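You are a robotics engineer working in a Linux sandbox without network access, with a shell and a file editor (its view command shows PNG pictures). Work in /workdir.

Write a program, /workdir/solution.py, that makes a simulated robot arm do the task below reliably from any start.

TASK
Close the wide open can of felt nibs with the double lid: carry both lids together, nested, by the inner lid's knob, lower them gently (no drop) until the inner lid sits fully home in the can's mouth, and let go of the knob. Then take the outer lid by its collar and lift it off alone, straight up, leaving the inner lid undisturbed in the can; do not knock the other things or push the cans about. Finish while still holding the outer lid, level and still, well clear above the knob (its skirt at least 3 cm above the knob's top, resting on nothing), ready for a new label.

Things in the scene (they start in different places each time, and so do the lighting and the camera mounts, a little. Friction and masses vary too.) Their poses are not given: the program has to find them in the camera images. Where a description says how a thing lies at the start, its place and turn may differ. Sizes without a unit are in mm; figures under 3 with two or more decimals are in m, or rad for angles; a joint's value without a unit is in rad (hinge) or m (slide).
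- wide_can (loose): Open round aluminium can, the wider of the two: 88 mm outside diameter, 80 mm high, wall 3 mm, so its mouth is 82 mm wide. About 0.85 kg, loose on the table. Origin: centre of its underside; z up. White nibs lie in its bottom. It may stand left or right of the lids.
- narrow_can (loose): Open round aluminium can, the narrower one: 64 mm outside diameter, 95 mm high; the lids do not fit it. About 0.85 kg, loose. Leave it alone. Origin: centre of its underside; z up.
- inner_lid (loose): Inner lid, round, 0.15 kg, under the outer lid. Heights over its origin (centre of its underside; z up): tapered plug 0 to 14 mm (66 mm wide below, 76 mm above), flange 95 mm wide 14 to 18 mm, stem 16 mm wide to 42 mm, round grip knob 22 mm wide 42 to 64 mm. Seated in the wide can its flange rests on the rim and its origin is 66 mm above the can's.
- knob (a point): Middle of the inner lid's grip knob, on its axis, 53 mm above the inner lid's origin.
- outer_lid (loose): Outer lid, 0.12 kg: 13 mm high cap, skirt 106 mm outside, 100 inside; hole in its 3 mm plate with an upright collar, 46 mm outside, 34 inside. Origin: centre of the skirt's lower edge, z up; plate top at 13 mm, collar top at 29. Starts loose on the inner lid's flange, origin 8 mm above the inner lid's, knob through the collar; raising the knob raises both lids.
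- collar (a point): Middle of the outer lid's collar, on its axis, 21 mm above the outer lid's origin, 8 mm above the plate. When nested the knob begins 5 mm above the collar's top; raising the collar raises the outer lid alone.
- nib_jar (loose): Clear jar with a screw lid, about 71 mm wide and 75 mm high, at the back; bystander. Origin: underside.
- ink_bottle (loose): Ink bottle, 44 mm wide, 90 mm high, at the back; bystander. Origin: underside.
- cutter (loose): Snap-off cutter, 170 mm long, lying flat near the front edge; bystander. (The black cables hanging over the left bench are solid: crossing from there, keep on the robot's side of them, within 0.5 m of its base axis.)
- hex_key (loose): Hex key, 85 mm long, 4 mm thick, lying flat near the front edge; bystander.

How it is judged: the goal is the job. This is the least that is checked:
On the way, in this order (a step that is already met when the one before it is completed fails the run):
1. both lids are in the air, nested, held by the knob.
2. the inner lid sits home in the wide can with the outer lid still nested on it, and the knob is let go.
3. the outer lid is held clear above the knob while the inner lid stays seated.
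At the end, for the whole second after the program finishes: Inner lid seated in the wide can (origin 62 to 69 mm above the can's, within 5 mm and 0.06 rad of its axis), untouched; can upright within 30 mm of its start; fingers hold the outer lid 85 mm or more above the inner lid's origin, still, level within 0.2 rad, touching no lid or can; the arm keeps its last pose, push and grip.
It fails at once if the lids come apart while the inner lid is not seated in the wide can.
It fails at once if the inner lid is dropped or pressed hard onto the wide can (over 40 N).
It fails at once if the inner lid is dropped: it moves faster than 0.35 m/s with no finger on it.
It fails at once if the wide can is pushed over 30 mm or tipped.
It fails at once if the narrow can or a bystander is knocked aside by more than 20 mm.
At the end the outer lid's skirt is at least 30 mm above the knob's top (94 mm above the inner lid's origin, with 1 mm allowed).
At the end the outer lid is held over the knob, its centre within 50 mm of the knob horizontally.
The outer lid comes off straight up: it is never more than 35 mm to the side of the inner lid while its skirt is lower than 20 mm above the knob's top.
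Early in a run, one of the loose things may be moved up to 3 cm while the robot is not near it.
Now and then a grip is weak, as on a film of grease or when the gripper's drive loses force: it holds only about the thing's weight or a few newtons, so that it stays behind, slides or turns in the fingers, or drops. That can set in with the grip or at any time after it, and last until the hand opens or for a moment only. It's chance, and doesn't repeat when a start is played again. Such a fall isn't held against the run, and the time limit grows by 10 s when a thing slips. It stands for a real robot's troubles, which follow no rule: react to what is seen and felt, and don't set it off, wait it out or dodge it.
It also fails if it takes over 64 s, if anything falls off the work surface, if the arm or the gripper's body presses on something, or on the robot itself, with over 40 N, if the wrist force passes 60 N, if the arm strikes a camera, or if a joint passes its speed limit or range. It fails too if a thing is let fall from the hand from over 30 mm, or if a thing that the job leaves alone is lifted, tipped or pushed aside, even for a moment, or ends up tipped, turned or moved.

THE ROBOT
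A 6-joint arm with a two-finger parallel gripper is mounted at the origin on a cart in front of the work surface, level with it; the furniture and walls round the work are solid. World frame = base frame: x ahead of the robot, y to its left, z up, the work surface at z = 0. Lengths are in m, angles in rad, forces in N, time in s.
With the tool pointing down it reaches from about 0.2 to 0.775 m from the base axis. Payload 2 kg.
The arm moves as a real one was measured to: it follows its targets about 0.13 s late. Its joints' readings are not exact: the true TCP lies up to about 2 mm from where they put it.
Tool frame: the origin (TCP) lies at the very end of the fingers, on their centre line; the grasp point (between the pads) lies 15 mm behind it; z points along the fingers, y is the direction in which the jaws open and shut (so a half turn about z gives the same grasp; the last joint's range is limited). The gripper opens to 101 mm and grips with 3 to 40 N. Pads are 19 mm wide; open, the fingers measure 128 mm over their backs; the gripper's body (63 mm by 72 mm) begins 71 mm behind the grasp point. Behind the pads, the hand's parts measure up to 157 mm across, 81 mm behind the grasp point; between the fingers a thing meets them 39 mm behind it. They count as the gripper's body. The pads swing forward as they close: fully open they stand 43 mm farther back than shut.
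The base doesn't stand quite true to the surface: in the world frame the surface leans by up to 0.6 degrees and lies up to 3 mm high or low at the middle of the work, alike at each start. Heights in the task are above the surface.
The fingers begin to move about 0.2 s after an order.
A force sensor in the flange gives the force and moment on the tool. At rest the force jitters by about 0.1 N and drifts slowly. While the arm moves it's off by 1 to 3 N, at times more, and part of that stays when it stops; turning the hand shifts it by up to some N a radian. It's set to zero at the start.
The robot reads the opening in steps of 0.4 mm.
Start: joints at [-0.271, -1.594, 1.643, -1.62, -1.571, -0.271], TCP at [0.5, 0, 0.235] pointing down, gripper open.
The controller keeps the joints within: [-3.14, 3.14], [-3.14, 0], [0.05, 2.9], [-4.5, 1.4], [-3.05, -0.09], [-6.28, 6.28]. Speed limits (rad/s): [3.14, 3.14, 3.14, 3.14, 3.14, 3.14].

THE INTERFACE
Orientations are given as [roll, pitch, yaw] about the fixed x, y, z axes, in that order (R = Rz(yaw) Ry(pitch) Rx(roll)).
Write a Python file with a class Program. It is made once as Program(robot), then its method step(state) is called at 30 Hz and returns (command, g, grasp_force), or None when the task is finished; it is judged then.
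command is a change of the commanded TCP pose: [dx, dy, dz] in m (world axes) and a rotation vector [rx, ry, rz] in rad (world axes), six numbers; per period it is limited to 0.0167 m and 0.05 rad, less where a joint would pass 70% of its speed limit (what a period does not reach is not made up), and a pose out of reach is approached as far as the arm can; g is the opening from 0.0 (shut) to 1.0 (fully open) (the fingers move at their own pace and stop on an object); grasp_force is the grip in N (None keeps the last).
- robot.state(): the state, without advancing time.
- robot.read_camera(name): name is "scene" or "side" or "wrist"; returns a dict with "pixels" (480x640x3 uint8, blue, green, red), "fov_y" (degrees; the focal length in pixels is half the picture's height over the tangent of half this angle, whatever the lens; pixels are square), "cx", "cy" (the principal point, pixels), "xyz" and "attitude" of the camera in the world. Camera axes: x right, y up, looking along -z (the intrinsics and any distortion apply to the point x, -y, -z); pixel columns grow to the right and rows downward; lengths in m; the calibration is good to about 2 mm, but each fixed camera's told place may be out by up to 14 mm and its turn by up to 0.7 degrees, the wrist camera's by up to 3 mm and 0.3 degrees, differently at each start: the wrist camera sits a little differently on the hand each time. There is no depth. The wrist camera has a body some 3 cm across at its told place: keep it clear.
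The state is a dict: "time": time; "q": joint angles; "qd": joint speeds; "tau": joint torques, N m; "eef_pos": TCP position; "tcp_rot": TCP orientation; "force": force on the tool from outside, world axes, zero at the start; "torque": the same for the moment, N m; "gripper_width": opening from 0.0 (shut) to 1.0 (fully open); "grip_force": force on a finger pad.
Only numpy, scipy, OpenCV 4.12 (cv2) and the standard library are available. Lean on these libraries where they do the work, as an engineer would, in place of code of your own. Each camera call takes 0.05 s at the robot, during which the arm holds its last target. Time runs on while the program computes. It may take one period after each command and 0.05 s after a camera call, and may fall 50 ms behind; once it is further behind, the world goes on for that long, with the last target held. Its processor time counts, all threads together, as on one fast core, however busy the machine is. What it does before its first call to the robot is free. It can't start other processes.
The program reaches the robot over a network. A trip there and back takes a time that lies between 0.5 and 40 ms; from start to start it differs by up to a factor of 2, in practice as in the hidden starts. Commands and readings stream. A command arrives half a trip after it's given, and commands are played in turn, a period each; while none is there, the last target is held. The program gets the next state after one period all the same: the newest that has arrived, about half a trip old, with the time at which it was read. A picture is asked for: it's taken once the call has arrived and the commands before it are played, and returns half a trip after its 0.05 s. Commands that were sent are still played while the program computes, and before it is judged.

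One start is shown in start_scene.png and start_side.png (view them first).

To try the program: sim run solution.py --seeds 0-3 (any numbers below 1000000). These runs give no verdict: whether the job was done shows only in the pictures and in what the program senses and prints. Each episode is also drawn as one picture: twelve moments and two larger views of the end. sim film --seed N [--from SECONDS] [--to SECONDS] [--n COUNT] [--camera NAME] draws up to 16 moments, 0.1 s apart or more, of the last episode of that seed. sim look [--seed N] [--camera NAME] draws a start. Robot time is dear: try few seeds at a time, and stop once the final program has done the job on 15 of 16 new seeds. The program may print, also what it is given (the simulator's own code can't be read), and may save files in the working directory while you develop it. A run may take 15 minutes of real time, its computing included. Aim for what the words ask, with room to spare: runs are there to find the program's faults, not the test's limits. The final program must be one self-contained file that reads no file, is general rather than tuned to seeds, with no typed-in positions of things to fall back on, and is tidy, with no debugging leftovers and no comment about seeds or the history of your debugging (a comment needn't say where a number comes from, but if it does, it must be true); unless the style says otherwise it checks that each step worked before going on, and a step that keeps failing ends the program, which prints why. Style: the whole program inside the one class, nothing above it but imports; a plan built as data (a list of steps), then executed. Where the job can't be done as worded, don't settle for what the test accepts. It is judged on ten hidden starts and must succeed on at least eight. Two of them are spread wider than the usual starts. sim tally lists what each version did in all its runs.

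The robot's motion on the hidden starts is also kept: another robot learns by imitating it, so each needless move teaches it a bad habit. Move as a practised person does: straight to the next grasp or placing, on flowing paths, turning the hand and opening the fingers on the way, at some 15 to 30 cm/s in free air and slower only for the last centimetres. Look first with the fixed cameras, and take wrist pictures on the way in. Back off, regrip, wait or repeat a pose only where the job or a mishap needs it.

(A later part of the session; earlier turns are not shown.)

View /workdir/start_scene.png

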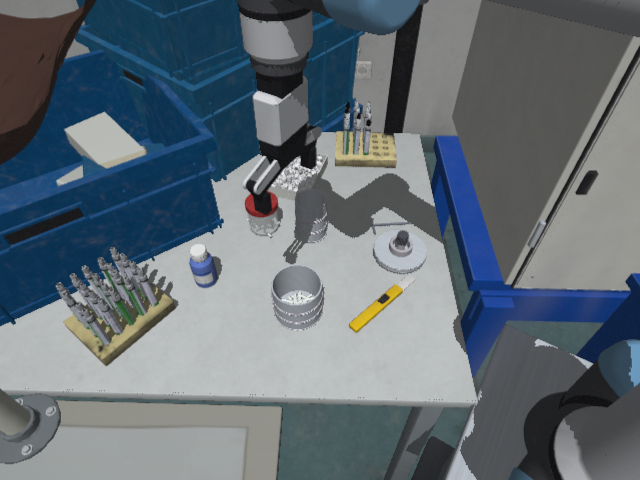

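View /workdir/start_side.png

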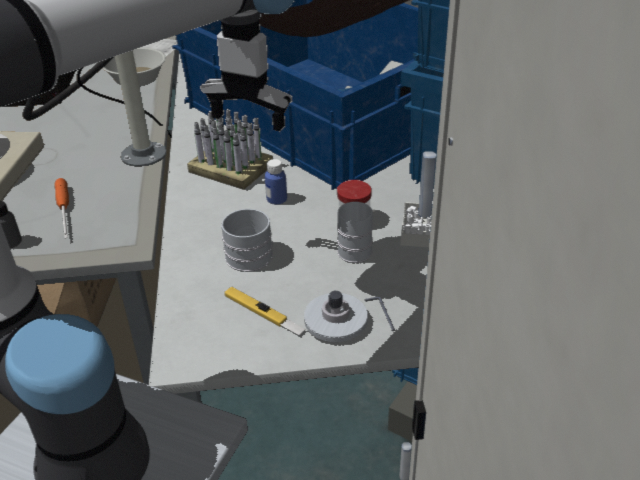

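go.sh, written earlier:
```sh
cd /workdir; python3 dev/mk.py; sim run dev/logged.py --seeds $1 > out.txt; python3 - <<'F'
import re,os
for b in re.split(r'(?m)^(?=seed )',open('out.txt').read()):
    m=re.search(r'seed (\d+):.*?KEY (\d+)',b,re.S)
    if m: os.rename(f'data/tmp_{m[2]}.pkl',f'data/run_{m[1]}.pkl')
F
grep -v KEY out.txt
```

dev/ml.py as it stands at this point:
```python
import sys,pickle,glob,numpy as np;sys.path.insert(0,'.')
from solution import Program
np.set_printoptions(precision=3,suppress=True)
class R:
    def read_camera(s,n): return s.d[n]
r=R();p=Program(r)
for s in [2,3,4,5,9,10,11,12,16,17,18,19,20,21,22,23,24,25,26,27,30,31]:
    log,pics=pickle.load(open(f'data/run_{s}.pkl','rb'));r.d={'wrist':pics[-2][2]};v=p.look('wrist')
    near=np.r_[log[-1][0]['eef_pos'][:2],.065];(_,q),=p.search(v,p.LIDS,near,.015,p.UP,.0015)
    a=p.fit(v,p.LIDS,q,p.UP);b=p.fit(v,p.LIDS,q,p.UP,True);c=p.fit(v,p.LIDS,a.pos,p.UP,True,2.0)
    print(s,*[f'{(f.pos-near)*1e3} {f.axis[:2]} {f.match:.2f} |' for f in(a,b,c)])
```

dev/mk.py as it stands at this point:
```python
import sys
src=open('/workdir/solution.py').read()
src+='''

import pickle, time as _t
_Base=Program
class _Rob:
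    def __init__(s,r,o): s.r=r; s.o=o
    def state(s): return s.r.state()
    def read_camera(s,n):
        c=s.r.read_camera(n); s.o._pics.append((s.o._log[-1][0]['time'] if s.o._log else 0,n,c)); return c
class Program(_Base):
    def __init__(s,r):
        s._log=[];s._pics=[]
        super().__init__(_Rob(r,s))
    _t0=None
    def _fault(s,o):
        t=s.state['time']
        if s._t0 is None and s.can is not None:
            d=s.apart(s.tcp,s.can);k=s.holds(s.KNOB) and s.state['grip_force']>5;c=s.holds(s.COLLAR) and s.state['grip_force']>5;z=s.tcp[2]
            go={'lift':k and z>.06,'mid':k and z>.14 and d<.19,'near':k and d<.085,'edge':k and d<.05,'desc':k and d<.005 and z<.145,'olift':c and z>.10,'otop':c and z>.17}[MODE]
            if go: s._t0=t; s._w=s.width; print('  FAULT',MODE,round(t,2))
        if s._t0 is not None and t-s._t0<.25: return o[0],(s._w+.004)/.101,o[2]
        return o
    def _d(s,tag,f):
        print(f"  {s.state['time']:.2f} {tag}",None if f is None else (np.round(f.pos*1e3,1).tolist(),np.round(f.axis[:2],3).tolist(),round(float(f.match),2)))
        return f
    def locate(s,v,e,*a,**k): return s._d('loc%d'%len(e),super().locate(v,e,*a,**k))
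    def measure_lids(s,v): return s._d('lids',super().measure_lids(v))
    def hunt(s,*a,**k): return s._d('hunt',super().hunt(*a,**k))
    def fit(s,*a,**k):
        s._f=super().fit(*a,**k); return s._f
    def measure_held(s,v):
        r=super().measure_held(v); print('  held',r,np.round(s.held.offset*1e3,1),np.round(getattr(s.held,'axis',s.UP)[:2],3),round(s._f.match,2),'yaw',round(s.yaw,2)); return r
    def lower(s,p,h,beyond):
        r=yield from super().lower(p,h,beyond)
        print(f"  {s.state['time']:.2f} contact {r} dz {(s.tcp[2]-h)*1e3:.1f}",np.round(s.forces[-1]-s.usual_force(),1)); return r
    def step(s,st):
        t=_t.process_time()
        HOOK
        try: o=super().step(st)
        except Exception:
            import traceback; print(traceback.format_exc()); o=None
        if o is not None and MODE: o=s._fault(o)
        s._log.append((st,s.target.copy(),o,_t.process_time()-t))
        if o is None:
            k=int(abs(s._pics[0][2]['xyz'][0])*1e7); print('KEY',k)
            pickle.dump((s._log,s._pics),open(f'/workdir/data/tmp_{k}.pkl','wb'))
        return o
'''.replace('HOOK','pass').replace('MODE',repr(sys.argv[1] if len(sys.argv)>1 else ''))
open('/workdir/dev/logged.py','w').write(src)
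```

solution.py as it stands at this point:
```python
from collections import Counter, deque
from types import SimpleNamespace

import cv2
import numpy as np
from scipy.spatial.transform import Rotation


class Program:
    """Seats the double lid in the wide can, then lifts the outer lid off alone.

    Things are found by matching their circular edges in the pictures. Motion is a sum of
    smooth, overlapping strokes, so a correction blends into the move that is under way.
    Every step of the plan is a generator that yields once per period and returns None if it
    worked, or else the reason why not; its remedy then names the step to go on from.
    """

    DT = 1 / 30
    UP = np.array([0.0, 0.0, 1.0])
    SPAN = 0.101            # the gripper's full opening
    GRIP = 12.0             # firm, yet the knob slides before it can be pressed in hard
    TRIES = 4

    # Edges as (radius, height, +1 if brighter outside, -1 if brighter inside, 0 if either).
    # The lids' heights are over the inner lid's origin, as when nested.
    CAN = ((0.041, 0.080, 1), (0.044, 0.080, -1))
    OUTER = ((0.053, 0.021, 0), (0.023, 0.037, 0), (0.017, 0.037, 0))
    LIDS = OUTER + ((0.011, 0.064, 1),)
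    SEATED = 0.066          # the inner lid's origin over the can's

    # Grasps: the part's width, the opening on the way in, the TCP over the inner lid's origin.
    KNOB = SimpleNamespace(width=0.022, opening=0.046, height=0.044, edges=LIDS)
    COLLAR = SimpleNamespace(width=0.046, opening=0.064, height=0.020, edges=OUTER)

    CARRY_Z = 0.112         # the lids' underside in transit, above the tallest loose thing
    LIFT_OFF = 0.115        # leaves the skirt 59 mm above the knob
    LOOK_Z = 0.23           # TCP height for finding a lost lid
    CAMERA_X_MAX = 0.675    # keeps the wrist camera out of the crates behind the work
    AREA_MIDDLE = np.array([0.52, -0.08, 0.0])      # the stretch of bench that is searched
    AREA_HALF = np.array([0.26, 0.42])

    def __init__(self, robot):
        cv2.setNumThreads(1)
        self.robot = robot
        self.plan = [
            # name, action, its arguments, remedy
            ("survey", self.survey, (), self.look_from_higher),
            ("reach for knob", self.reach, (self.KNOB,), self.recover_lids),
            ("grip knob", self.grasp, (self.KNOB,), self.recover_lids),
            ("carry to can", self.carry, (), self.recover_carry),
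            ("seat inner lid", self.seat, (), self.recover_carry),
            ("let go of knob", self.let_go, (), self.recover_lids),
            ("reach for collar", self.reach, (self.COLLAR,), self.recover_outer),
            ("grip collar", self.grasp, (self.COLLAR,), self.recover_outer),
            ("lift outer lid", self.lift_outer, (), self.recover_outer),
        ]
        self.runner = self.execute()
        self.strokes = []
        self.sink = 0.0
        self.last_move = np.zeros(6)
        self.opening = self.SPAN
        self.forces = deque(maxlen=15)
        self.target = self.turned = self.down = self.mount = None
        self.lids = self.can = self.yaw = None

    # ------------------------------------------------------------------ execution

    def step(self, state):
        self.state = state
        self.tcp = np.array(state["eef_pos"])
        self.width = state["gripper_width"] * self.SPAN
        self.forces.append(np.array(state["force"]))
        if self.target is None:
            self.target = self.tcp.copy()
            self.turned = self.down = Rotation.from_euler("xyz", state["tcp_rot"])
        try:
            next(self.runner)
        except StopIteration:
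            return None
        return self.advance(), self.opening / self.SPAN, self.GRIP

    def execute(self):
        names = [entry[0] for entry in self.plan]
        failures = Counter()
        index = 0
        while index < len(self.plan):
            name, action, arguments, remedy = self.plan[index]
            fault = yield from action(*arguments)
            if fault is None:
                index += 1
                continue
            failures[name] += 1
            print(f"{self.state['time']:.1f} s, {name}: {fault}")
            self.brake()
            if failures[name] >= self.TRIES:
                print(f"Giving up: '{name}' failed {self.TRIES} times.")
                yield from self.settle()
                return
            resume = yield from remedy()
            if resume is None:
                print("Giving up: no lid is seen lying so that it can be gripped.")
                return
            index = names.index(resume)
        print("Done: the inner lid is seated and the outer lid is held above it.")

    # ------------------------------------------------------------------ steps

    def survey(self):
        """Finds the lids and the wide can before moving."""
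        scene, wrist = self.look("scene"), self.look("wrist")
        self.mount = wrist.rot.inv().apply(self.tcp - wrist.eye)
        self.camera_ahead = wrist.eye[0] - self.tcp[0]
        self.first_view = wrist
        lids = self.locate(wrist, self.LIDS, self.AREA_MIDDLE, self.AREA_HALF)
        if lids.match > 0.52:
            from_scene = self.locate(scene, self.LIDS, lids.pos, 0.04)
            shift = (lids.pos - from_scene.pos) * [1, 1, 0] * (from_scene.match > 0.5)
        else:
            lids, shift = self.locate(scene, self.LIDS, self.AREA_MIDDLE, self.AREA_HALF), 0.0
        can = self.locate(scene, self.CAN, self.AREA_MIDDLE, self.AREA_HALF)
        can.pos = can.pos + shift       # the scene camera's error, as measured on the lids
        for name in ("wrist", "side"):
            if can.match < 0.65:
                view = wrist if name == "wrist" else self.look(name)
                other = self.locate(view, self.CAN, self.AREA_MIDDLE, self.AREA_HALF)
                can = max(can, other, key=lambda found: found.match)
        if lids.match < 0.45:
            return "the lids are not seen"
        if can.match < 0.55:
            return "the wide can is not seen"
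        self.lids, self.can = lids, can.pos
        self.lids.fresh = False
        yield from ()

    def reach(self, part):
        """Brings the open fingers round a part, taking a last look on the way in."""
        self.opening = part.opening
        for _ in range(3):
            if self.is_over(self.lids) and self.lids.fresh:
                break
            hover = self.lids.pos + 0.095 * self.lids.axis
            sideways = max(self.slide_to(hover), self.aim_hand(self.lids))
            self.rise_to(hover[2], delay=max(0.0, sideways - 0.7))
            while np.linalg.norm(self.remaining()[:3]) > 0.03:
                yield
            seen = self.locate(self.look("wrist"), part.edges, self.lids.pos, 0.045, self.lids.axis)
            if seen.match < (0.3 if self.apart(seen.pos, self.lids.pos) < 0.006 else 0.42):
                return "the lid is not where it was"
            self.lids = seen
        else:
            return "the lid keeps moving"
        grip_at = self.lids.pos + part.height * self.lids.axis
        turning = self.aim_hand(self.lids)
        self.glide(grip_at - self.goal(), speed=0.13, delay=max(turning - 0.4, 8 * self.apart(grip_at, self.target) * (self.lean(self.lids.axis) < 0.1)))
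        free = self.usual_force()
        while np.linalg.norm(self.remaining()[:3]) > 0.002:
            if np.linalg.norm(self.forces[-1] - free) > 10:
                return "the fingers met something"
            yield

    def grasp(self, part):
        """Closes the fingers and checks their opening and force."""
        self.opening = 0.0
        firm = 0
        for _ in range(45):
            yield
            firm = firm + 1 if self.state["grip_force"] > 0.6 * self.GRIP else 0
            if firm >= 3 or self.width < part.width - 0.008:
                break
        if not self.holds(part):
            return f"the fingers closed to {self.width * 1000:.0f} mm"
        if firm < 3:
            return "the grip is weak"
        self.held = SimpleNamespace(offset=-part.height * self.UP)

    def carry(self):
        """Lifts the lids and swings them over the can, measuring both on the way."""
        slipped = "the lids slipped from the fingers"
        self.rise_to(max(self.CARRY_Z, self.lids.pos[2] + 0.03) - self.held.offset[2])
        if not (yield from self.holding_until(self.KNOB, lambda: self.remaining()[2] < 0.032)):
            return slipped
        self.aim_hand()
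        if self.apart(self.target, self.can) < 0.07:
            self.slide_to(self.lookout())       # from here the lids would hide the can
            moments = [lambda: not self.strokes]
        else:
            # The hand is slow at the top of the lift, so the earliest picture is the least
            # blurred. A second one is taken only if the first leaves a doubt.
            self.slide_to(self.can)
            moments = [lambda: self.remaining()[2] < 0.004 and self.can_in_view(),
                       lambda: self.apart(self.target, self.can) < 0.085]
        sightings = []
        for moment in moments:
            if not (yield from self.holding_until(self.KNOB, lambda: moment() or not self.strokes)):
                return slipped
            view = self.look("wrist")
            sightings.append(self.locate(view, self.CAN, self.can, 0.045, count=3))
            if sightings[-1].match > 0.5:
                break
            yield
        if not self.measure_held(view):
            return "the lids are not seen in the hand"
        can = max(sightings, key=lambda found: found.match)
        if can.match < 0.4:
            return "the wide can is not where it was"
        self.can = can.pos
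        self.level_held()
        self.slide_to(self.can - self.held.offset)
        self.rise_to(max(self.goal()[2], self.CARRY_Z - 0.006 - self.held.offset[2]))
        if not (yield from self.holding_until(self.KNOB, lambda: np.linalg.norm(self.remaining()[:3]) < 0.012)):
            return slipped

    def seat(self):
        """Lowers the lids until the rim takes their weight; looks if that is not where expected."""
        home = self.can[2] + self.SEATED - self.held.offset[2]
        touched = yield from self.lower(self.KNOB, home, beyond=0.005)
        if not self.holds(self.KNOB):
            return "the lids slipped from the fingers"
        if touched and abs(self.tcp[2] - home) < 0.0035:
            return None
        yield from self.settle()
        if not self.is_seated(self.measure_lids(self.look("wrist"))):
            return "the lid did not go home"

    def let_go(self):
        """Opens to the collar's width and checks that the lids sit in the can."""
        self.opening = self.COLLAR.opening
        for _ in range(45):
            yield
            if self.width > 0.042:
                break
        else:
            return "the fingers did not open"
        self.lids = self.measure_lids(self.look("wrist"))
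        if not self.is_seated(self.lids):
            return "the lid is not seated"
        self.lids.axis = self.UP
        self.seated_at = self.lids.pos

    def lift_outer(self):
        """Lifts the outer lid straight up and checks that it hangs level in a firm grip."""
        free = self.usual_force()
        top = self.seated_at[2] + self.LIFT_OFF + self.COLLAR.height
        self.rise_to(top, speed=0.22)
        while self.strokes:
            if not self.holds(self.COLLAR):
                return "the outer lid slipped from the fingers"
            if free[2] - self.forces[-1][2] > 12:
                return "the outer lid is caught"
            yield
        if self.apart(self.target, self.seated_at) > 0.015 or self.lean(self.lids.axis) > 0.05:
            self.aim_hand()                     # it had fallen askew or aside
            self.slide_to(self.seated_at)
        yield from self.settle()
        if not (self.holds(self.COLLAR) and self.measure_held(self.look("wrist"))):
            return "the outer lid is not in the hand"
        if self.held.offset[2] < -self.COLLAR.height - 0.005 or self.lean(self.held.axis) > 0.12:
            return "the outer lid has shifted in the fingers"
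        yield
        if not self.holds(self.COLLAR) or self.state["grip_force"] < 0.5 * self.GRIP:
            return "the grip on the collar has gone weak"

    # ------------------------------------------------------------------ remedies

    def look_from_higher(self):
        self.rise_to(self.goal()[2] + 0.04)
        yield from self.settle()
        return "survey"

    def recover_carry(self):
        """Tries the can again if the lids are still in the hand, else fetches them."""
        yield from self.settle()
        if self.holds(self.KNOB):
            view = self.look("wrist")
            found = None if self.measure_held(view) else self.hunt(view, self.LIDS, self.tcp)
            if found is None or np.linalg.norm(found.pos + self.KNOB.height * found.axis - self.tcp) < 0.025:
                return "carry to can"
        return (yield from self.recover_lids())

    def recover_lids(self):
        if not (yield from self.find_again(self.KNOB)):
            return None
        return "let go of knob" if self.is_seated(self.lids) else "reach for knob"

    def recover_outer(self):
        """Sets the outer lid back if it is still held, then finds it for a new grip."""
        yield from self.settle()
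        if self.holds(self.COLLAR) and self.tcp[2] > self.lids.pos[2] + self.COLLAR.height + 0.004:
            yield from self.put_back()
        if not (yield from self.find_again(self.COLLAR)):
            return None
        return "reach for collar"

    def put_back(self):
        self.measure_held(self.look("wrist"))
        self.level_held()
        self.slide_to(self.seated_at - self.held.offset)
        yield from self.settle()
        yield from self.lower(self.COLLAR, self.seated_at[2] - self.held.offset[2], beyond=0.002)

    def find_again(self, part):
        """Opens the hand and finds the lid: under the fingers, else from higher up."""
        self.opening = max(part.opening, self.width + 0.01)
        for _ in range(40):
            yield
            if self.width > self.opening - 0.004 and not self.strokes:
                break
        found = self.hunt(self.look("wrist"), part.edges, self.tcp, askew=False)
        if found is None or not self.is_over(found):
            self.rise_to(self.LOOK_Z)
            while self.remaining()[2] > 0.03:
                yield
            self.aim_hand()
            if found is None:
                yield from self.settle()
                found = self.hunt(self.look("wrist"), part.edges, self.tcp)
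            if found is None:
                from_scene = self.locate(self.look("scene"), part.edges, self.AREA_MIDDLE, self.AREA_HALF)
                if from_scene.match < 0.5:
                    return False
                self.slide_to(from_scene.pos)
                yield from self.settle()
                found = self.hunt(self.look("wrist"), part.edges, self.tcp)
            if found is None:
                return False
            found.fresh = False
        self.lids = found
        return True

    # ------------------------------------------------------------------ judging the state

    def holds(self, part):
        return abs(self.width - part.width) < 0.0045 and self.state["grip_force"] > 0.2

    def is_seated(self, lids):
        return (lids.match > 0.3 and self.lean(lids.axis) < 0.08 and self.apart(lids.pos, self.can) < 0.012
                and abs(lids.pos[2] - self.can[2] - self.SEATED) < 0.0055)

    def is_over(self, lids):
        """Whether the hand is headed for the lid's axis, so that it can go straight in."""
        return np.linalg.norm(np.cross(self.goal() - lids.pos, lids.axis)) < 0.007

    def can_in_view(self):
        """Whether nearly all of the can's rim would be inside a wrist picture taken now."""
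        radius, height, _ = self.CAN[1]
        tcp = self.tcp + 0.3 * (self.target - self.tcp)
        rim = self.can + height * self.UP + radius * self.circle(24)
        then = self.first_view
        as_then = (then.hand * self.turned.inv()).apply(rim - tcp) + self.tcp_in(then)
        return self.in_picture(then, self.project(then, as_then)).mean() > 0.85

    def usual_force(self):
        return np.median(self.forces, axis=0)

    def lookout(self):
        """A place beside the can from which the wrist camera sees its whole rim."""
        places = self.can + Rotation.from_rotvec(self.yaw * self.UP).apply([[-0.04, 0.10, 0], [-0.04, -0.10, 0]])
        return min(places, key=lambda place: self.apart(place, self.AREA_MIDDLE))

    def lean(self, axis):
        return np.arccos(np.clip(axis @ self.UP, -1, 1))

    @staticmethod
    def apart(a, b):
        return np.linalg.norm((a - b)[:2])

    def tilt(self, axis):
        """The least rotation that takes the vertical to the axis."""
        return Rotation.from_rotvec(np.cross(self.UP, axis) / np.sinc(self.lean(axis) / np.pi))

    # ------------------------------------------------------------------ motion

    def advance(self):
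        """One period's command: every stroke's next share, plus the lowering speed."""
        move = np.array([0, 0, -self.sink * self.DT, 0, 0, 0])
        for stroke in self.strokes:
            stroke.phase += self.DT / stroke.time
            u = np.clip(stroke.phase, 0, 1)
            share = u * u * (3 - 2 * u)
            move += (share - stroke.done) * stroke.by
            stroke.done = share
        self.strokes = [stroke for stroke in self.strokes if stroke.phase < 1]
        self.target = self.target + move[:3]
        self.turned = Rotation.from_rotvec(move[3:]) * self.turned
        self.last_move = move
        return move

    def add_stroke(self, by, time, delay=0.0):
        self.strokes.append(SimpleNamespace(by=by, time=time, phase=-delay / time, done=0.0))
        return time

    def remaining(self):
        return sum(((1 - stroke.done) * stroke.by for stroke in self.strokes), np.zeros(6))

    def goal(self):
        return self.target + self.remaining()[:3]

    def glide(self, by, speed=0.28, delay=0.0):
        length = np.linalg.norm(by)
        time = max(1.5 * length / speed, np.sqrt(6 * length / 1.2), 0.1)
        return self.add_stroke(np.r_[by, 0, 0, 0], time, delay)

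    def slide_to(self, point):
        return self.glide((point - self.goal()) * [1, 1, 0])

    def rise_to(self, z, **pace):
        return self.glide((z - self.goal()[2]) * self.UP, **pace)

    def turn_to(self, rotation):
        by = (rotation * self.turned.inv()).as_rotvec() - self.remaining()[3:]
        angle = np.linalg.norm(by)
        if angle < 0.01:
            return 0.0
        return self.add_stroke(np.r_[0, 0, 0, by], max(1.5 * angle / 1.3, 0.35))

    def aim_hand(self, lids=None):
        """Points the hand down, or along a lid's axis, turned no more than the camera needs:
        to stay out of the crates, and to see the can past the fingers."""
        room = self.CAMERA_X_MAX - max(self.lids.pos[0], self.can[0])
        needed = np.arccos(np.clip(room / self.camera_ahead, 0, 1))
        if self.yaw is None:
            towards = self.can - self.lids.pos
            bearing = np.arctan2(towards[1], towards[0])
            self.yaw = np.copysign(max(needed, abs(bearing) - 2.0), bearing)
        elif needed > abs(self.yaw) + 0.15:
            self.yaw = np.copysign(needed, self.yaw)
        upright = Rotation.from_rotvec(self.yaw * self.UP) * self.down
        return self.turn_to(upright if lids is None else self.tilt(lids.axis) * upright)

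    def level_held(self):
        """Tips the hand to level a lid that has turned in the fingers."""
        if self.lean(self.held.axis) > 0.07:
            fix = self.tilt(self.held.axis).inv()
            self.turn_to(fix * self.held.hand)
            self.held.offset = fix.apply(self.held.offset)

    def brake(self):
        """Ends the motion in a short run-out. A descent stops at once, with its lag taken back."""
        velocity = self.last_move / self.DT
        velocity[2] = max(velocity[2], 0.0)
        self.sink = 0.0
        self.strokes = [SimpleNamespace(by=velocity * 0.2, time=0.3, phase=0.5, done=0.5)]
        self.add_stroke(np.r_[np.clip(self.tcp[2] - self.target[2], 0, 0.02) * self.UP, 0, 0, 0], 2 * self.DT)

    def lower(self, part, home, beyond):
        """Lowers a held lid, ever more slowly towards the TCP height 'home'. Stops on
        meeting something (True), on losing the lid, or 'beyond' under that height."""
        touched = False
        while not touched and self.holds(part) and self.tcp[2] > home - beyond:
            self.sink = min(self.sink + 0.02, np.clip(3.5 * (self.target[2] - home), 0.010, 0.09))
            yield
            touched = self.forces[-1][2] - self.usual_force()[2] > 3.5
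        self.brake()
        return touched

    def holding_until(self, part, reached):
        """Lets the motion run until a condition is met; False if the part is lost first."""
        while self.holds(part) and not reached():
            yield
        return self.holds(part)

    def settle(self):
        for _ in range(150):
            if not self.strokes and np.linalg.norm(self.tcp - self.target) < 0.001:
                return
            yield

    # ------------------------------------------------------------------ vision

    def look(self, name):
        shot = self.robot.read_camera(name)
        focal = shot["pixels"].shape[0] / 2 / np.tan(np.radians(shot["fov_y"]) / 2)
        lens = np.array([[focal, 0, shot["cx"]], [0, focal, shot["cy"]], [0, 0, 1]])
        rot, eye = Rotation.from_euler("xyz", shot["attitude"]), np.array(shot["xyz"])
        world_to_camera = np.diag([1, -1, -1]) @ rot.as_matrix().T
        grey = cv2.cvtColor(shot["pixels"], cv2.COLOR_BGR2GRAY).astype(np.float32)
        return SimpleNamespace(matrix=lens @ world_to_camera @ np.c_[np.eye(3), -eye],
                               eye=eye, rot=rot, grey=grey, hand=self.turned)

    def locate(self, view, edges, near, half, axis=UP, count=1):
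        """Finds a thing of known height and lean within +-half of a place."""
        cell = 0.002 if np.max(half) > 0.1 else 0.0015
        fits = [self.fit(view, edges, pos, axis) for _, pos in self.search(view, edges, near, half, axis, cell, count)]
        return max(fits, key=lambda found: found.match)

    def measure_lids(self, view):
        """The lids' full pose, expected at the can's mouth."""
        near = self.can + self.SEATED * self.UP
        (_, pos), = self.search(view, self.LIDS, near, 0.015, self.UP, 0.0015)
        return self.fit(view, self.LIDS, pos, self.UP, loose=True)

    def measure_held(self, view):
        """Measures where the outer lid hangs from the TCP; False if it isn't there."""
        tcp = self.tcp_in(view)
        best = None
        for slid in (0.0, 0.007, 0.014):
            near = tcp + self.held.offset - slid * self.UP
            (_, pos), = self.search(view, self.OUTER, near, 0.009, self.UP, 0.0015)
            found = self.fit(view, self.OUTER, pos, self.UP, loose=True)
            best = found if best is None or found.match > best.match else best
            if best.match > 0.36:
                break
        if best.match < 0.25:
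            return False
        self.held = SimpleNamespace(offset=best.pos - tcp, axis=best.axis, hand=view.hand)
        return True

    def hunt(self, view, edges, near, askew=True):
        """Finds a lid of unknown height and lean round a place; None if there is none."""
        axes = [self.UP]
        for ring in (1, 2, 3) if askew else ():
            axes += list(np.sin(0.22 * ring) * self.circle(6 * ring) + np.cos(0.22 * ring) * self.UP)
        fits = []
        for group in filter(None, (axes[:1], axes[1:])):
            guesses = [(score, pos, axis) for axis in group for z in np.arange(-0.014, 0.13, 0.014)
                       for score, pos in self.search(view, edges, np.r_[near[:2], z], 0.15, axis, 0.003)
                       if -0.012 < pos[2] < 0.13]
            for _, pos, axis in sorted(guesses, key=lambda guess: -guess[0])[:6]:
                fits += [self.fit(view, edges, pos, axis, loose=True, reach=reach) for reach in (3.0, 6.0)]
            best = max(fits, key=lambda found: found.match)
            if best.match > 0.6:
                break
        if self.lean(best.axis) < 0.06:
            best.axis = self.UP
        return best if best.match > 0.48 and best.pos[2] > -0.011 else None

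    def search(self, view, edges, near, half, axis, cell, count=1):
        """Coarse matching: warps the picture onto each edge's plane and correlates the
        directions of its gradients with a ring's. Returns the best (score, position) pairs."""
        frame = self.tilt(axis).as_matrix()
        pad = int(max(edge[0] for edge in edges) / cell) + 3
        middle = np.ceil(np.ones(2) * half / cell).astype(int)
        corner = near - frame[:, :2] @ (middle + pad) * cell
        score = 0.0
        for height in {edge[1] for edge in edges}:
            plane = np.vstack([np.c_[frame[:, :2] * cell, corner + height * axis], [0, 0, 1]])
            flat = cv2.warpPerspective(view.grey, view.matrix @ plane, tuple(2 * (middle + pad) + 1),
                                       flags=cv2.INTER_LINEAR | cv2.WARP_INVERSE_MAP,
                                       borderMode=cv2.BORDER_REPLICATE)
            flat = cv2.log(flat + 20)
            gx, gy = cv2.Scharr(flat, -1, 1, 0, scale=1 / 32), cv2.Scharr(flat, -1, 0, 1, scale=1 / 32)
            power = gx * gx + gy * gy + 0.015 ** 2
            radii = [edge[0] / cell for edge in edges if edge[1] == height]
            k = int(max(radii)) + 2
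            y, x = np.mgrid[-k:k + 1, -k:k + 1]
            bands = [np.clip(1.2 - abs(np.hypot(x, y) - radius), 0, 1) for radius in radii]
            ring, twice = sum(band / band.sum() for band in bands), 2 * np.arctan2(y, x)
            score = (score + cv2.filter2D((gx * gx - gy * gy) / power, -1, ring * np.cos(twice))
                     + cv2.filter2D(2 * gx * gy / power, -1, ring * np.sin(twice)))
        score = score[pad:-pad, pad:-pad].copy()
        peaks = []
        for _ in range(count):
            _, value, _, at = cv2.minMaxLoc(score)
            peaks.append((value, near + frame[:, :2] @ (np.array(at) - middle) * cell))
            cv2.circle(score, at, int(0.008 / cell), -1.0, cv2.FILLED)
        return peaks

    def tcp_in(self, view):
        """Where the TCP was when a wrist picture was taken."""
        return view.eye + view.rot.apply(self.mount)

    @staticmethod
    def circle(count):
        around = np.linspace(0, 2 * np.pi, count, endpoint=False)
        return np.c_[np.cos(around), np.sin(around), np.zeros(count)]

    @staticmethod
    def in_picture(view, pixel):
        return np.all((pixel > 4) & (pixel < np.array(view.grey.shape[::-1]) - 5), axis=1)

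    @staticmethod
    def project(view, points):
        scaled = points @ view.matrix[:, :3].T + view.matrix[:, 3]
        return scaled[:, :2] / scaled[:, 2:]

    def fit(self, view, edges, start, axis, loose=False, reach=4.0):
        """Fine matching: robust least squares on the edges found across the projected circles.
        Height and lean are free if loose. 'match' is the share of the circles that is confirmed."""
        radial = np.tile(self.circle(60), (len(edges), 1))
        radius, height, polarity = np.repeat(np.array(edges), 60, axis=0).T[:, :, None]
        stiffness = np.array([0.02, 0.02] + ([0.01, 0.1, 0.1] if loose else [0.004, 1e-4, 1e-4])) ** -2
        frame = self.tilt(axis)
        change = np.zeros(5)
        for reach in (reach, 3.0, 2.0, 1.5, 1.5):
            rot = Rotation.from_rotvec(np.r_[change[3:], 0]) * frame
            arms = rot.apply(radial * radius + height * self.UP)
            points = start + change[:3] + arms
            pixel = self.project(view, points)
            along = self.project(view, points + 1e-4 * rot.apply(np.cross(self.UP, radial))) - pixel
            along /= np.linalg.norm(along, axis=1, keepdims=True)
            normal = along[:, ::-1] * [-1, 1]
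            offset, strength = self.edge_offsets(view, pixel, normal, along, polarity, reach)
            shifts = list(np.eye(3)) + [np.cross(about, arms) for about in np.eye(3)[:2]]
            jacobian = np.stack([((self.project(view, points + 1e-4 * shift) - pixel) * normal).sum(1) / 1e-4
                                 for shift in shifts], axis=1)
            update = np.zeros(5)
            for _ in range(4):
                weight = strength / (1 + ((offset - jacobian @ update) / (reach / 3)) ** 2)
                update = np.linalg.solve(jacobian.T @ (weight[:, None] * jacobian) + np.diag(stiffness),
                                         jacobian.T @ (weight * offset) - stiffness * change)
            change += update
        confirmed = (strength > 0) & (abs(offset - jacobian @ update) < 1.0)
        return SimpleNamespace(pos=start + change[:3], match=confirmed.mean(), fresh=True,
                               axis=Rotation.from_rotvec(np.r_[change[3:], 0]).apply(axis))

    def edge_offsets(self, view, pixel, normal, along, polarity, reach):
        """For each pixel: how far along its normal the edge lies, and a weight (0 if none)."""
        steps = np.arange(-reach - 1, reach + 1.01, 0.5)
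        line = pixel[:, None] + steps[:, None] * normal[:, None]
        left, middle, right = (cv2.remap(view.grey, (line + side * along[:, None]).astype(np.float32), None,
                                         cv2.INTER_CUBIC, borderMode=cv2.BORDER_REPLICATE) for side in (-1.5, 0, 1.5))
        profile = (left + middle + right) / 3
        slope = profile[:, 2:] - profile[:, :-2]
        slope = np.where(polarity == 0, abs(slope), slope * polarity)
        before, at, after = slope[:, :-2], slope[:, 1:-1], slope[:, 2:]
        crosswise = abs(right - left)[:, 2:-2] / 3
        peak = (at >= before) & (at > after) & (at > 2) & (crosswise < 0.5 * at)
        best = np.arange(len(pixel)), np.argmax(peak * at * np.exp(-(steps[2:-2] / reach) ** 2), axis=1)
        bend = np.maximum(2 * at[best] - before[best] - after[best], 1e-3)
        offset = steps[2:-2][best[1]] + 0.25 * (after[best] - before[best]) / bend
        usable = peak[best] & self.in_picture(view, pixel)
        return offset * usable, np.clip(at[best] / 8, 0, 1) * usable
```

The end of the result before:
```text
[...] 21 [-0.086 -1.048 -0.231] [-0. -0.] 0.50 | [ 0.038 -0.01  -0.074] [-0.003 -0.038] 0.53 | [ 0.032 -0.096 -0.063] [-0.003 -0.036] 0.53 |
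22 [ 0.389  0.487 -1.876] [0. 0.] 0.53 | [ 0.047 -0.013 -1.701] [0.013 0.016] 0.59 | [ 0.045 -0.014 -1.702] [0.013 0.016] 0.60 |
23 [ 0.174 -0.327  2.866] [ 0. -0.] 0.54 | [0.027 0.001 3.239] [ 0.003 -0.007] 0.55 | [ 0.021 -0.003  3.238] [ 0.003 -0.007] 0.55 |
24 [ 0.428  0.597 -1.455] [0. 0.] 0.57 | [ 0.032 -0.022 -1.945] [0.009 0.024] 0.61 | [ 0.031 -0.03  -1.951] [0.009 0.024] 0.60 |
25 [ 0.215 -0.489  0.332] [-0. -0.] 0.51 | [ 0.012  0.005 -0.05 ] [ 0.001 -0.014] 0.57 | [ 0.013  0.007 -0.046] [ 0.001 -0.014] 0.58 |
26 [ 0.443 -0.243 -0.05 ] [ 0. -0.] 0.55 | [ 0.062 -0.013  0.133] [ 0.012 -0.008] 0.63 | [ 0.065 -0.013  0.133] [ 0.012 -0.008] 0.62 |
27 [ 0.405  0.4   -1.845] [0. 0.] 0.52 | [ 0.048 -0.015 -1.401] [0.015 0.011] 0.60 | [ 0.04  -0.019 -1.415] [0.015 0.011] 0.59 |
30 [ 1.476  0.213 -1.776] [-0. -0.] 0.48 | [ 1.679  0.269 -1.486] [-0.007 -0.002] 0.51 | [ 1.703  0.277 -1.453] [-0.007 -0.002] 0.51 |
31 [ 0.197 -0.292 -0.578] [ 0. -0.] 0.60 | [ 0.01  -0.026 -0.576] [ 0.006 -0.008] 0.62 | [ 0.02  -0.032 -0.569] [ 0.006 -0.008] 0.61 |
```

```bash
cd /workdir; python3 - <<'E'
s=open('solution.py').read()
def rep(a,b):
    global s
    assert s.count(a)==1,(s.count(a),a); s=s.replace(a,b)
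rep("""            self.sink = min(self.sink + 0.02, np.clip(3.5 * (self.target[2] - home), 0.010, 0.09))
""","""            # Slow from 20 mm up: a lid that has slid in the fingers touches down that early.
            speed = np.interp(self.target[2] - home, [0.003, 0.008, 0.020, 0.034], [0.010, 0.028, 0.032, 0.10])
            self.sink = min(self.sink + 0.02, speed)
""")
rep("""        (_, pos), = self.search(view, self.LIDS, near, 0.015, self.UP, 0.0015)
        return self.fit(view, self.LIDS, pos, self.UP, loose=True)""","""        (_, pos), = self.search(view, self.LIDS, near, 0.015, self.UP, 0.0015)
        return self.fit(view, self.OUTER, pos, self.UP, loose=True)""")
open('solution.py','w').write(s)
E
sed -i 's/b=p.fit(v,p.LIDS,q,p.UP,True)/b=p.fit(v,p.OUTER,q,p.UP,True)/; s/in(a,b,c)/in(b,)/' dev/ml.py; python3 dev/ml.py | cut -d']' -f2- | tr '\n' ' '; echo
bash dev/go.sh 33,38 near; bash dev/go.sh 34,39 edge; bash dev/go.sh 40 desc;  bash dev/go.sh 41 olift; sim tally | tail -5
```

```text
 [-0.005  0.016] 0.64 |  [0.02 0.  ] 0.58 |  [0.011 0.002] 0.61 |  [ 0.016 -0.002] 0.56 |  [0.009 0.011] 0.61 |  [0.007 0.011] 0.62 |  [0.008 0.019] 0.60 |  [0.017 0.003] 0.61 |  [0.001 0.018] 0.64 |  [0.008 0.008] 0.61 |  [0.012 0.006] 0.61 |  [0.011 0.01 ] 0.59 |  [0.013 0.009] 0.61 |  [0.004 0.006] 0.61 |  [0.    0.015] 0.65 |  [-0.    0.02] 0.59 |  [0.007 0.009] 0.65 |  [ 0.004 -0.004] 0.57 |  [0.013 0.003] 0.58 |  [-0.002  0.018] 0.62 |  [-0.005 -0.007] 0.65 |  [ 0.01  -0.007] 0.61 | 
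seed 33: ran (8.4 s, 0.11 s of it while the program computed)
  peaks : {'wrist_N': 5.25, 'joint_speed': 0.19}
      0.00 loc4 ([559.7, -67.0, -4.8], [-0.0, -0.0], 0.81)
      0.00 loc4 ([549.8, -78.8, -8.6], [0.0, 0.0], 0.75)
      0.00 loc2 ([490.9, -245.6, -1.5], [0.0, 0.0], 0.99)
      0.82 loc4 ([559.8, -65.9, -5.7], [0.0, -0.0], 0.64)
      2.71 loc2 ([502.5, -236.1, -0.7], [0.0, 0.0], 0.82)
      held True [ -0.9  -1.3 -40.8] [-0.005  0.012] 0.43 yaw -0.0
      FAULT near 3.29
      3.56 contact False dz 49.6 [-0.5  0.   2.9]
    3.6 s, seat inner lid: the lids slipped from the fingers
      4.46 hunt ([504.0, -239.6, 63.0], [0.0, 0.0], 0.63)
      4.63 lids ([504.2, -239.0, 63.6], [-0.005, -0.001], 0.72)
      held True [ -0.2  -0.9 -19.3] [-0.004  0.006] 0.66 yaw -0.0
    Done: the inner lid is seated and the outer lid is held above it.
seed 38: ran (9.0 s, 0.05 s of it while the program computed)
  peaks : {'wrist_N': 3.69, 'joint_speed': 0.55}
      0.00 loc4 ([512.7, -174.5, -3.3], [0.0, 0.0], 0.73)
      0.00 loc4 ([511.3, -185.0, -4.5], [0.0, 0.0], 0.7)
      0.00 loc2 ([622.6, -3.7, -1.5], [0.0, 0.0], 0.89)
      1.20 loc4 ([515.1, -172.8, -3.3], [0.0, 0.0], 0.72)
      3.66 loc2 ([629.3, 4.4, -1.3], [-0.0, 0.0], 0.7)
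      held True [  0.5  -1.  -48.4] [0.004 0.026] 0.46 yaw 0.98
      FAULT near 3.78
      4.05 contact False dz 42.7 [1.6 0.4 2.6]
    4.0 s, seat inner lid: the lids slipped from the fingers
      4.98 hunt ([630.5, 6.8, 65.0], [0.0, 0.0], 0.7)
      5.16 lids ([630.0, 6.3, 64.0], [-0.005, 0.005], 0.78)
      held True [  1.2  -0.7 -19.1] [-0.006  0.   ] 0.7 yaw 0.98
    Done: the inner lid is seated and the outer lid is held above it.
2 run
seed 34: ran (8.67 s, 0.06 s of it while the program computed)
  peaks : {'wrist_N': 4.06, 'joint_speed': 0.49}
      0.00 loc4 ([439.7, -53.8, -1.9], [0.0, 0.0], 0.79)
      0.00 loc4 ([449.5, -55.5, -1.6], [0.0, 0.0], 0.75)
      0.00 loc2 ([603.9, 120.6, -0.6], [0.0, 0.0], 0.97)
      0.77 loc4 ([439.7, -54.2, -2.1], [0.0, 0.0], 0.76)
      3.29 loc2 ([595.7, 118.4, -1.4], [0.0, 0.0], 0.83)
      held True [ -0.5   0.2 -42.5] [0.    0.013] 0.46 yaw 0.49
      FAULT edge 3.55
      3.82 contact False dz 46.7 [1.5 0.9 2.8]
    3.8 s, seat inner lid: the lids slipped from the fingers
      4.72 hunt ([595.4, 120.5, 63.9], [0.0, 0.0], 0.65)
      4.90 lids ([595.8, 120.5, 64.5], [-0.006, -0.002], 0.71)
      held True [ -0.6  -0.1 -20.2] [0.002 0.016] 0.62 yaw 0.49
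    Done: the inner lid is seated and the outer lid is held above it.
seed 39: ran (8.47 s, 0.06 s of it while the program computed)
  peaks : {'wrist_N': 4.52, 'joint_speed': 0.32}
      0.00 loc4 ([566.0, -78.6, -4.9], [0.0, 0.0], 0.85)
      0.00 loc4 ([578.4, -80.7, -4.8], [0.0, 0.0], 0.7)
      0.00 loc2 ([447.7, -181.1, 3.0], [-0.0, 0.0], 0.79)
      0.80 loc4 ([564.5, -77.0, -3.9], [0.0, -0.0], 0.81)
      2.66 loc2 ([436.8, -180.5, 0.2], [0.0, 0.0], 0.79)
      held True [ -1.5  -2.1 -42. ] [0.004 0.007] 0.48 yaw -0.49
      FAULT edge 3.32
      3.58 contact True dz 41.9 [-1.7  0.2  3.6]
    3.6 s, seat inner lid: the lids slipped from the fingers
      4.48 hunt ([434.7, -182.1, 63.9], [0.0, 0.0], 0.69)
      4.67 lids ([435.2, -182.1, 64.6], [0.004, 0.003], 0.81)
      held True [ -0.7  -2.  -19.1] [-0.005  0.005] 0.59 yaw -0.49
    Done: the inner lid is seated and the outer lid is held above it.
2 run
seed 40: ran (8.47 s, 0.05 s of it while the program computed)
  peaks : {'wrist_N': 4.07, 'joint_speed': 0.28}
      0.00 loc4 ([560.1, -137.6, -5.1], [0.0, 0.0], 0.75)
      0.00 loc4 ([570.3, -132.4, -6.5], [-0.0, 0.0], 0.79)
      0.00 loc2 ([450.1, -262.5, -1.3], [0.0, -0.0], 0.97)
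      0.94 loc4 ([561.5, -137.1, -4.8], [0.0, 0.0], 0.63)
      2.83 loc2 ([441.5, -269.1, -2.1], [0.0, -0.0], 0.76)
      held True [ -1.3   1.8 -43.6] [ 0.009 -0.006] 0.38 yaw -0.32
      FAULT desc 3.91
      4.17 contact False dz 19.4 [0.  0.1 2.7]
    4.2 s, seat inner lid: the lids slipped from the fingers
      4.84 hunt ([440.9, -269.0, 62.0], [0.0, 0.0], 0.6)
      5.01 lids ([441.0, -269.0, 62.1], [0.016, -0.002], 0.65)
      held True [  0.6   1.2 -19.4] [ 0.01  -0.004] 0.61 yaw -0.32
    Done: the inner lid is seated and the outer lid is held above it.
1 run
seed 41: ran (12.03 s, 0.05 s of it while the program computed)
  peaks : {'wrist_N': 8.87, 'joint_speed': 0.23}
      0.00 loc4 ([462.9, -8.0, -0.8], [0.0, 0.0], 0.75)
      0.00 loc4 ([460.3, -11.2, 1.6], [0.0, 0.0], 0.62)
      0.00 loc2 ([566.8, 174.0, 2.0], [0.0, 0.0], 0.94)
      0.75 loc4 ([462.6, -7.9, -1.3], [0.0, 0.0], 0.75)
      2.86 loc2 ([569.2, 176.8, -0.4], [0.0, 0.0], 0.88)
      held True [ -0.5  -0.6 -42.5] [0.018 0.003] 0.42 yaw 0.0
      4.91 contact True dz 0.3 [-1.1 -0.1  6. ]
      5.31 lids ([569.5, 177.4, 65.8], [0.014, 0.003], 0.64)
      FAULT olift 6.49
    6.8 s, lift outer lid: the outer lid slipped from the fingers
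      7.76 hunt ([569.5, 175.7, 64.9], [0.0, 0.0], 0.82)
      held True [ -0.3  -1.  -19.2] [0.012 0.008] 0.58 yaw 0.0
    Done: the inner lid is seated and the outer lid is held above it.
1 run
version 11, dev/logged.py: 2 runs, on seeds 33,38; peak wrist force 5 N, highest fall 30 mm, largest shift of a thing to be left alone 0 mm
version 12, dev/logged.py: 2 runs, on seeds 34,39; peak wrist force 4 N, highest fall 28 mm, largest shift of a thing to be left alone 0 mm
version 13, dev/logged.py: 1 runs, on seeds 40; peak wrist force 4 N, highest fall 8 mm, largest shift of a thing to be left alone 0 mm
version 14, dev/logged.py: 1 runs, on seeds 41; peak wrist force 9 N, highest fall 40 mm, largest shift of a thing to be left alone 0 mm
The program as it stands hasn't run.
```

```bash
cd /workdir; python3 - <<'E'
s=open('solution.py').read()
def rep(a,b):
    global s
    assert s.count(a)==1,(s.count(a),a); s=s.replace(a,b)
rep("""        self.opening = 0.0
""","""        self.opening = part.width - 0.012       # never so far that a lost collar leaves them on the knob
""")
rep("""        if not self.is_seated(self.measure_lids(self.look("wrist"))):
""","""        lids = self.measure_held(self.look("wrist"))
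        if lids is None or not self.is_seated(lids):
""")
rep("""; False if it isn't there.""","""; returns its pose, or None.""")
rep("""        if best.match < 0.25:
            return False
""","""        if best.match < 0.28:
            return None
""")
rep("""hand=view.hand)
        return True""","""hand=view.hand)
        return best""")
a=s.index("    def measure_lids(");b=s.index("    def measure_held(")
s=s[:a]+s[b:]
rep("""        self.lids = self.measure_lids(self.look("wrist"))
""","""        view = self.look("wrist")
        (_, pos), = self.search(view, self.LIDS, self.can + self.SEATED * self.UP, 0.015, self.UP, 0.0015)
        self.lids = self.fit(view, self.OUTER, pos, self.UP, loose=True)
""")
rep("return (lids.match > 0.3 and","return (lids.match > 0.33 and")
open('solution.py','w').write(s)
s=open('dev/mk.py').read()
s=s.replace("    def measure_lids(s,v): return s._d('lids',super().measure_lids(v))\n","""    def is_seated(s,l):
        s._d('seated?',l); return super().is_seated(l)
    def survey(s):
        r=yield from super().survey()
        if MODE=='moved': s.lids.pos=s.lids.pos+[.018,-.024,0]; s.can=s.can+[-.02,.022,0]
        return r
    _once=0
    def seat(s):
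        if MODE=='miss' and not s._once:
            s._once=1; s.can=s.can+[.012,.014,0]; s.slide_to(s.goal()+[.012,.014,0])
        return (yield from super().seat())
""").replace("print('  held',r,","print('  held',r is not None,").replace("'otop':c and z>.17}[MODE]","'otop':c and z>.17,'rim':k and z>.13 and d<.125,'rim2':k and z>.13 and d<.105,'ostay':c}.get(MODE)").replace("t-s._t0<.25","t-s._t0<(.45 if MODE=='ostay' else .25)")
open('dev/mk.py','w').write(s)
E
bash dev/go.sh 42-43 moved; bash dev/go.sh 44 miss; bash dev/go.sh 45 ostay;  bash dev/go.sh 34,41 rim; bash dev/go.sh 35,22 rim2;  sim tally | tail -6
```

```text
seed 42: ran (9.07 s, 0.05 s of it while the program computed)
  peaks : {'wrist_N': 11.29, 'joint_speed': 0.2}
      0.00 loc4 ([488.8, -38.6, -3.6], [0.0, 0.0], 0.82)
      0.00 loc4 ([497.3, -44.6, -2.3], [0.0, 0.0], 0.77)
      0.00 loc2 ([568.7, 93.0, -0.9], [0.0, 0.0], 0.99)
      0.82 loc4 ([488.2, -37.4, -3.6], [0.0, 0.0], 0.77)
      1.01 loc4 ([488.1, -37.3, -3.0], [0.0, 0.0], 0.69)
      3.13 loc2 ([561.1, 97.8, -1.6], [-0.0, 0.0], 0.97)
      held True [ -0.8   0.2 -43.1] [0.009 0.003] 0.39 yaw 0.0
      5.33 contact True dz -0.7 [-1.1  0.1  6.9]
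      5.76 seated? ([561.2, 97.6, 64.0], [0.006, 0.004], 0.61)
      held True [ -0.2   0.6 -20.3] [ 0.004 -0.01 ] 0.62 yaw 0.0
    Done: the inner lid is seated and the outer lid is held above it.
seed 43: ran (15.41 s, 0.14 s of it while the program computed)
  peaks : {'wrist_N': 9.81, 'joint_speed': 0.54}
      0.00 loc4 ([524.6, -177.6, -1.9], [0.0, 0.0], 0.75)
      0.00 loc4 ([524.6, -172.5, -5.9], [0.0, -0.0], 0.74)
      0.00 loc2 ([639.9, 14.2, -2.2], [0.0, -0.0], 0.91)
      1.17 loc4 ([525.1, -174.4, -4.9], [0.0, 0.0], 0.62)
      1.36 loc4 ([524.6, -172.9, -3.9], [0.0, 0.0], 0.75)
    3.1 s, carry to can: the lids slipped from the fingers
      4.08 hunt ([524.8, -173.4, -2.6], [0.0, 0.0], 0.73)
      4.08 seated? ([524.8, -173.4, -2.6], [0.0, 0.0], 0.73)
    6.0 s, carry to can: the lids slipped from the fingers
      6.95 hunt ([524.6, -173.5, -2.8], [0.0, 0.0], 0.72)
      6.95 seated? ([524.6, -173.5, -2.8], [0.0, 0.0], 0.72)
      9.82 loc2 ([641.6, 14.0, -2.4], [-0.0, -0.0], 0.53)
      held True [ -0.2   0.2 -43.1] [0.007 0.011] 0.43 yaw 0.93
      11.68 contact True dz 0.0 [-1.6 -0.4  6.9]
      12.12 seated? ([642.3, 15.3, 64.1], [0.003, 0.012], 0.62)
      held True [  0.8  -0.1 -20.3] [0.003 0.011] 0.6 yaw 1.21
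    Done: the inner lid is seated and the outer lid is held above it.
2 run
seed 44: ran (12.27 s)
  peaks : {'wrist_N': 25.89, 'joint_speed': 0.46}
      0.00 loc4 ([619.5, -115.7, -1.0], [0.0, 0.0], 0.55)
      0.00 loc4 ([633.5, -122.8, -3.8], [-0.0, 0.0], 0.75)
      0.00 loc2 ([554.5, 151.4, 0.8], [-0.0, 0.0], 1.0)
      1.13 loc4 ([619.2, -114.8, -2.9], [0.0, 0.0], 0.61)
      3.73 loc2 ([543.7, 158.3, 0.1], [0.0, -0.0], 0.68)
      held True [ -0.7   1.  -40.9] [ 0.008 -0.002] 0.48 yaw 0.92
      5.05 contact True dz 14.3 [-2.3 -3.1 10.4]
      held True [ -0.3   1.9 -40.3] [-0.007 -0.014] 0.44 yaw 0.92
      5.22 seated? ([556.6, 173.1, 80.8], [-0.007, -0.014], 0.44)
    5.2 s, seat inner lid: the lid did not go home
      held True [ -0.5   1.6 -40.6] [-0.002 -0.009] 0.46 yaw 0.92
      6.31 loc2 ([544.1, 157.1, 1.0], [0.0, 0.0], 0.67)
      held True [ -0.8   1.3 -40.7] [ 0.004 -0.002] 0.46 yaw 0.92
      8.51 contact True dz -0.4 [-1.6 -0.3  7.2]
      8.94 seated? ([544.3, 157.1, 66.7], [-0.002, -0.0], 0.68)
      held True [ -0.7   0.9 -19.7] [-0.004 -0.005] 0.64 yaw 0.92
    Done: the inner lid is seated and the outer lid is held above it.
1 run
seed 45: ran (10.54 s, 0.06 s of it while the program computed)
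  peaks : {'wrist_N': 10.19, 'joint_speed': 0.38}
      0.00 loc4 ([435.9, 18.4, -2.4], [0.0, -0.0], 0.71)
      0.00 loc4 ([433.9, 27.7, -1.6], [0.0, 0.0], 0.78)
      0.00 loc2 ([589.6, 26.1, -1.6], [0.0, -0.0], 1.0)
      0.82 loc4 ([434.9, 19.0, -2.5], [0.0, -0.0], 0.71)
      3.02 loc2 ([589.6, 15.3, -2.3], [-0.0, 0.0], 0.89)
      held True [ -1.2   0.  -46.8] [-0.001  0.011] 0.46 yaw -0.43
      4.81 contact True dz 0.5 [-1.4  0.   7.7]
      5.24 seated? ([590.9, 15.1, 63.1], [0.018, 0.005], 0.58)
      FAULT ostay 6.07
    6.3 s, lift outer lid: the outer lid slipped from the fingers
      7.17 hunt ([590.8, 14.0, 64.1], [0.0, 0.0], 0.63)
      held True [ -0.5  -0.6 -20.2] [-0.005  0.013] 0.67 yaw -0.43
    Done: the inner lid is seated and the outer lid is held above it.
1 run
seed 34: ran (8.97 s, 2.19 s of it while the program computed)
  peaks : {'wrist_N': 3.83, 'joint_speed': 0.49}
      0.00 loc4 ([439.7, -53.8, -1.9], [0.0, 0.0], 0.79)
      0.00 loc4 ([449.5, -55.5, -1.6], [0.0, 0.0], 0.75)
      0.00 loc2 ([603.9, 120.6, -0.6], [0.0, 0.0], 0.97)
      0.77 loc4 ([439.7, -54.2, -2.1], [0.0, 0.0], 0.76)
      FAULT rim 3.19
      3.29 loc2 ([595.7, 118.4, -1.4], [0.0, 0.0], 0.83)
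      held True [ -0.5   0.2 -42.5] [0.    0.013] 0.46 yaw 0.49
    3.5 s, carry to can: the lids slipped from the fingers
      4.38 hunt None
      5.28 hunt None
      5.28 loc4 ([675.3, 22.5, 0.7], [-0.0, -0.0], 0.3)
    Giving up: no lid is seen lying so that it can be gripped.
seed 41: ran (8.44 s, 1.88 s of it while the program computed)
  peaks : {'wrist_N': 4.17, 'joint_speed': 0.23}
      0.00 loc4 ([462.9, -8.0, -0.8], [0.0, 0.0], 0.75)
      0.00 loc4 ([460.3, -11.2, 1.6], [0.0, 0.0], 0.62)
      0.00 loc2 ([566.8, 174.0, 2.0], [0.0, 0.0], 0.94)
      0.75 loc4 ([462.6, -7.9, -1.3], [0.0, 0.0], 0.75)
      2.86 loc2 ([569.2, 176.8, -0.4], [0.0, 0.0], 0.88)
      held True [ -0.5  -0.6 -42.5] [0.018 0.003] 0.42 yaw 0.0
      FAULT rim 3.08
    3.3 s, carry to can: the lids slipped from the fingers
      4.21 hunt None
      5.09 hunt None
      5.09 loc4 ([653.5, 81.4, -0.1], [0.0, -0.0], 0.27)
    Giving up: no lid is seen lying so that it can be gripped.
2 run
seed 35: ran (17.52 s, 0.06 s of it while the program computed)
  peaks : {'wrist_N': 12.3, 'joint_speed': 0.32}
      0.00 loc4 ([495.9, -3.3, -5.3], [0.0, 0.0], 0.79)
      0.00 loc4 ([497.7, -22.3, -5.2], [0.0, 0.0], 0.73)
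      0.00 loc2 ([495.5, -347.3, 0.0], [0.0, 0.0], 0.93)
      0.80 loc4 ([495.2, -3.1, -5.1], [0.0, 0.0], 0.75)
    2.4 s, carry to can: the lids slipped from the fingers
      3.29 hunt ([495.0, -4.0, -5.0], [0.0, 0.0], 0.73)
      3.29 seated? ([495.0, -4.0, -5.0], [0.0, 0.0], 0.73)
      6.35 loc2 ([494.0, -327.5, -2.0], [0.0, 0.0], 0.92)
      held True [ -0.4  -0.5 -42.8] [ 0.011 -0.001] 0.46 yaw -0.0
      FAULT rim2 6.74
    7.0 s, carry to can: the lids slipped from the fingers
      7.91 hunt None
      8.81 hunt ([493.3, -329.4, 78.3], [0.044, -0.247], 0.62)
      8.81 seated? ([493.3, -329.4, 78.3], [0.044, -0.247], 0.62)
      9.27 loc4 ([492.9, -328.6, 77.8], [0.044, -0.247], 0.66)
      11.32 loc2 ([495.6, -347.9, -2.4], [0.0, -0.0], 0.82)
      held True [  1.6  -3.7 -50.2] [-0.009 -0.002] 0.49 yaw -0.0
      13.68 contact True dz -1.0 [-1.1  1.5  9.2]
      14.12 seated? ([494.7, -348.2, 62.7], [0.013, 0.003], 0.64)
      held True [  0.3  -1.3 -19.5] [-0.001  0.011] 0.68 yaw -0.0
    Done: the inner lid is seated and the outer lid is held above it.
seed 22: ran (18.59 s, 2.3 s of it while the program computed)
  peaks : {'wrist_N': 4.54, 'joint_speed': 0.2}
      0.00 loc4 ([565.8, -49.7, -5.0], [-0.0, -0.0], 0.78)
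      0.00 loc4 ([552.3, -43.2, -12.4], [0.0, -0.0], 0.77)
      0.00 loc2 ([516.8, -276.1, -4.9], [0.0, -0.0], 0.97)
      0.80 loc4 ([565.0, -48.3, -4.5], [0.0, -0.0], 0.72)
      2.96 loc2 ([532.4, -288.3, -0.9], [0.0, 0.0], 0.72)
      held True [ -0.5  -1.2 -42.2] [-0.006  0.001] 0.45 yaw -0.0
      FAULT rim2 3.42
      3.68 contact False dz 48.4 [0. 0. 3.]
    3.7 s, seat inner lid: the lids slipped from the fingers
      4.55 hunt None
      5.44 hunt ([536.3, -270.8, 75.0], [-0.02, -0.218], 0.65)
      5.44 seated? ([536.3, -270.8, 75.0], [-0.02, -0.218], 0.65)
      8.14 loc4 ([536.0, -270.4, 74.4], [-0.02, -0.218], 0.55)
      10.18 loc2 ([533.0, -288.3, -1.2], [0.0, 0.0], 0.86)
      held True [  0.2  -4.9 -44.1] [-0.034  0.019] 0.48 yaw -0.0
      12.33 contact True dz 0.3 [ 1.  -0.7  4.3]
      12.77 seated? ([531.9, -288.1, 64.2], [-0.002, 0.003], 0.57)
    14.0 s, lift outer lid: the outer lid slipped from the fingers
      14.86 hunt ([532.1, -288.0, 63.5], [0.0, 0.0], 0.78)
      held True [ -0.5  -1.2 -20. ] [0.003 0.003] 0.7 yaw -0.0
    Done: the inner lid is seated and the outer lid is held above it.
2 run
version 15, dev/logged.py: 2 runs, on seeds 42-43; peak wrist force 11 N, highest fall 0 mm, largest shift of a thing to be left alone 1 mm
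version 16, dev/logged.py: 1 runs, on seeds 44; peak wrist force 26 N, highest fall 0 mm, largest shift of a thing to be left alone 0 mm
version 17, dev/logged.py: 1 runs, on seeds 45; peak wrist force 10 N, highest fall 0 mm, largest shift of a thing to be left alone 0 mm
version 18, dev/logged.py: 2 runs, on seeds 34,41; peak wrist force 4 N, highest fall 24 mm, largest shift of a thing to be left alone 0 mm
version 19, dev/logged.py: 2 runs, on seeds 22,35; peak wrist force 12 N, highest fall 24 mm, largest shift of a thing to be left alone 20 mm
The program as it stands hasn't run.
```

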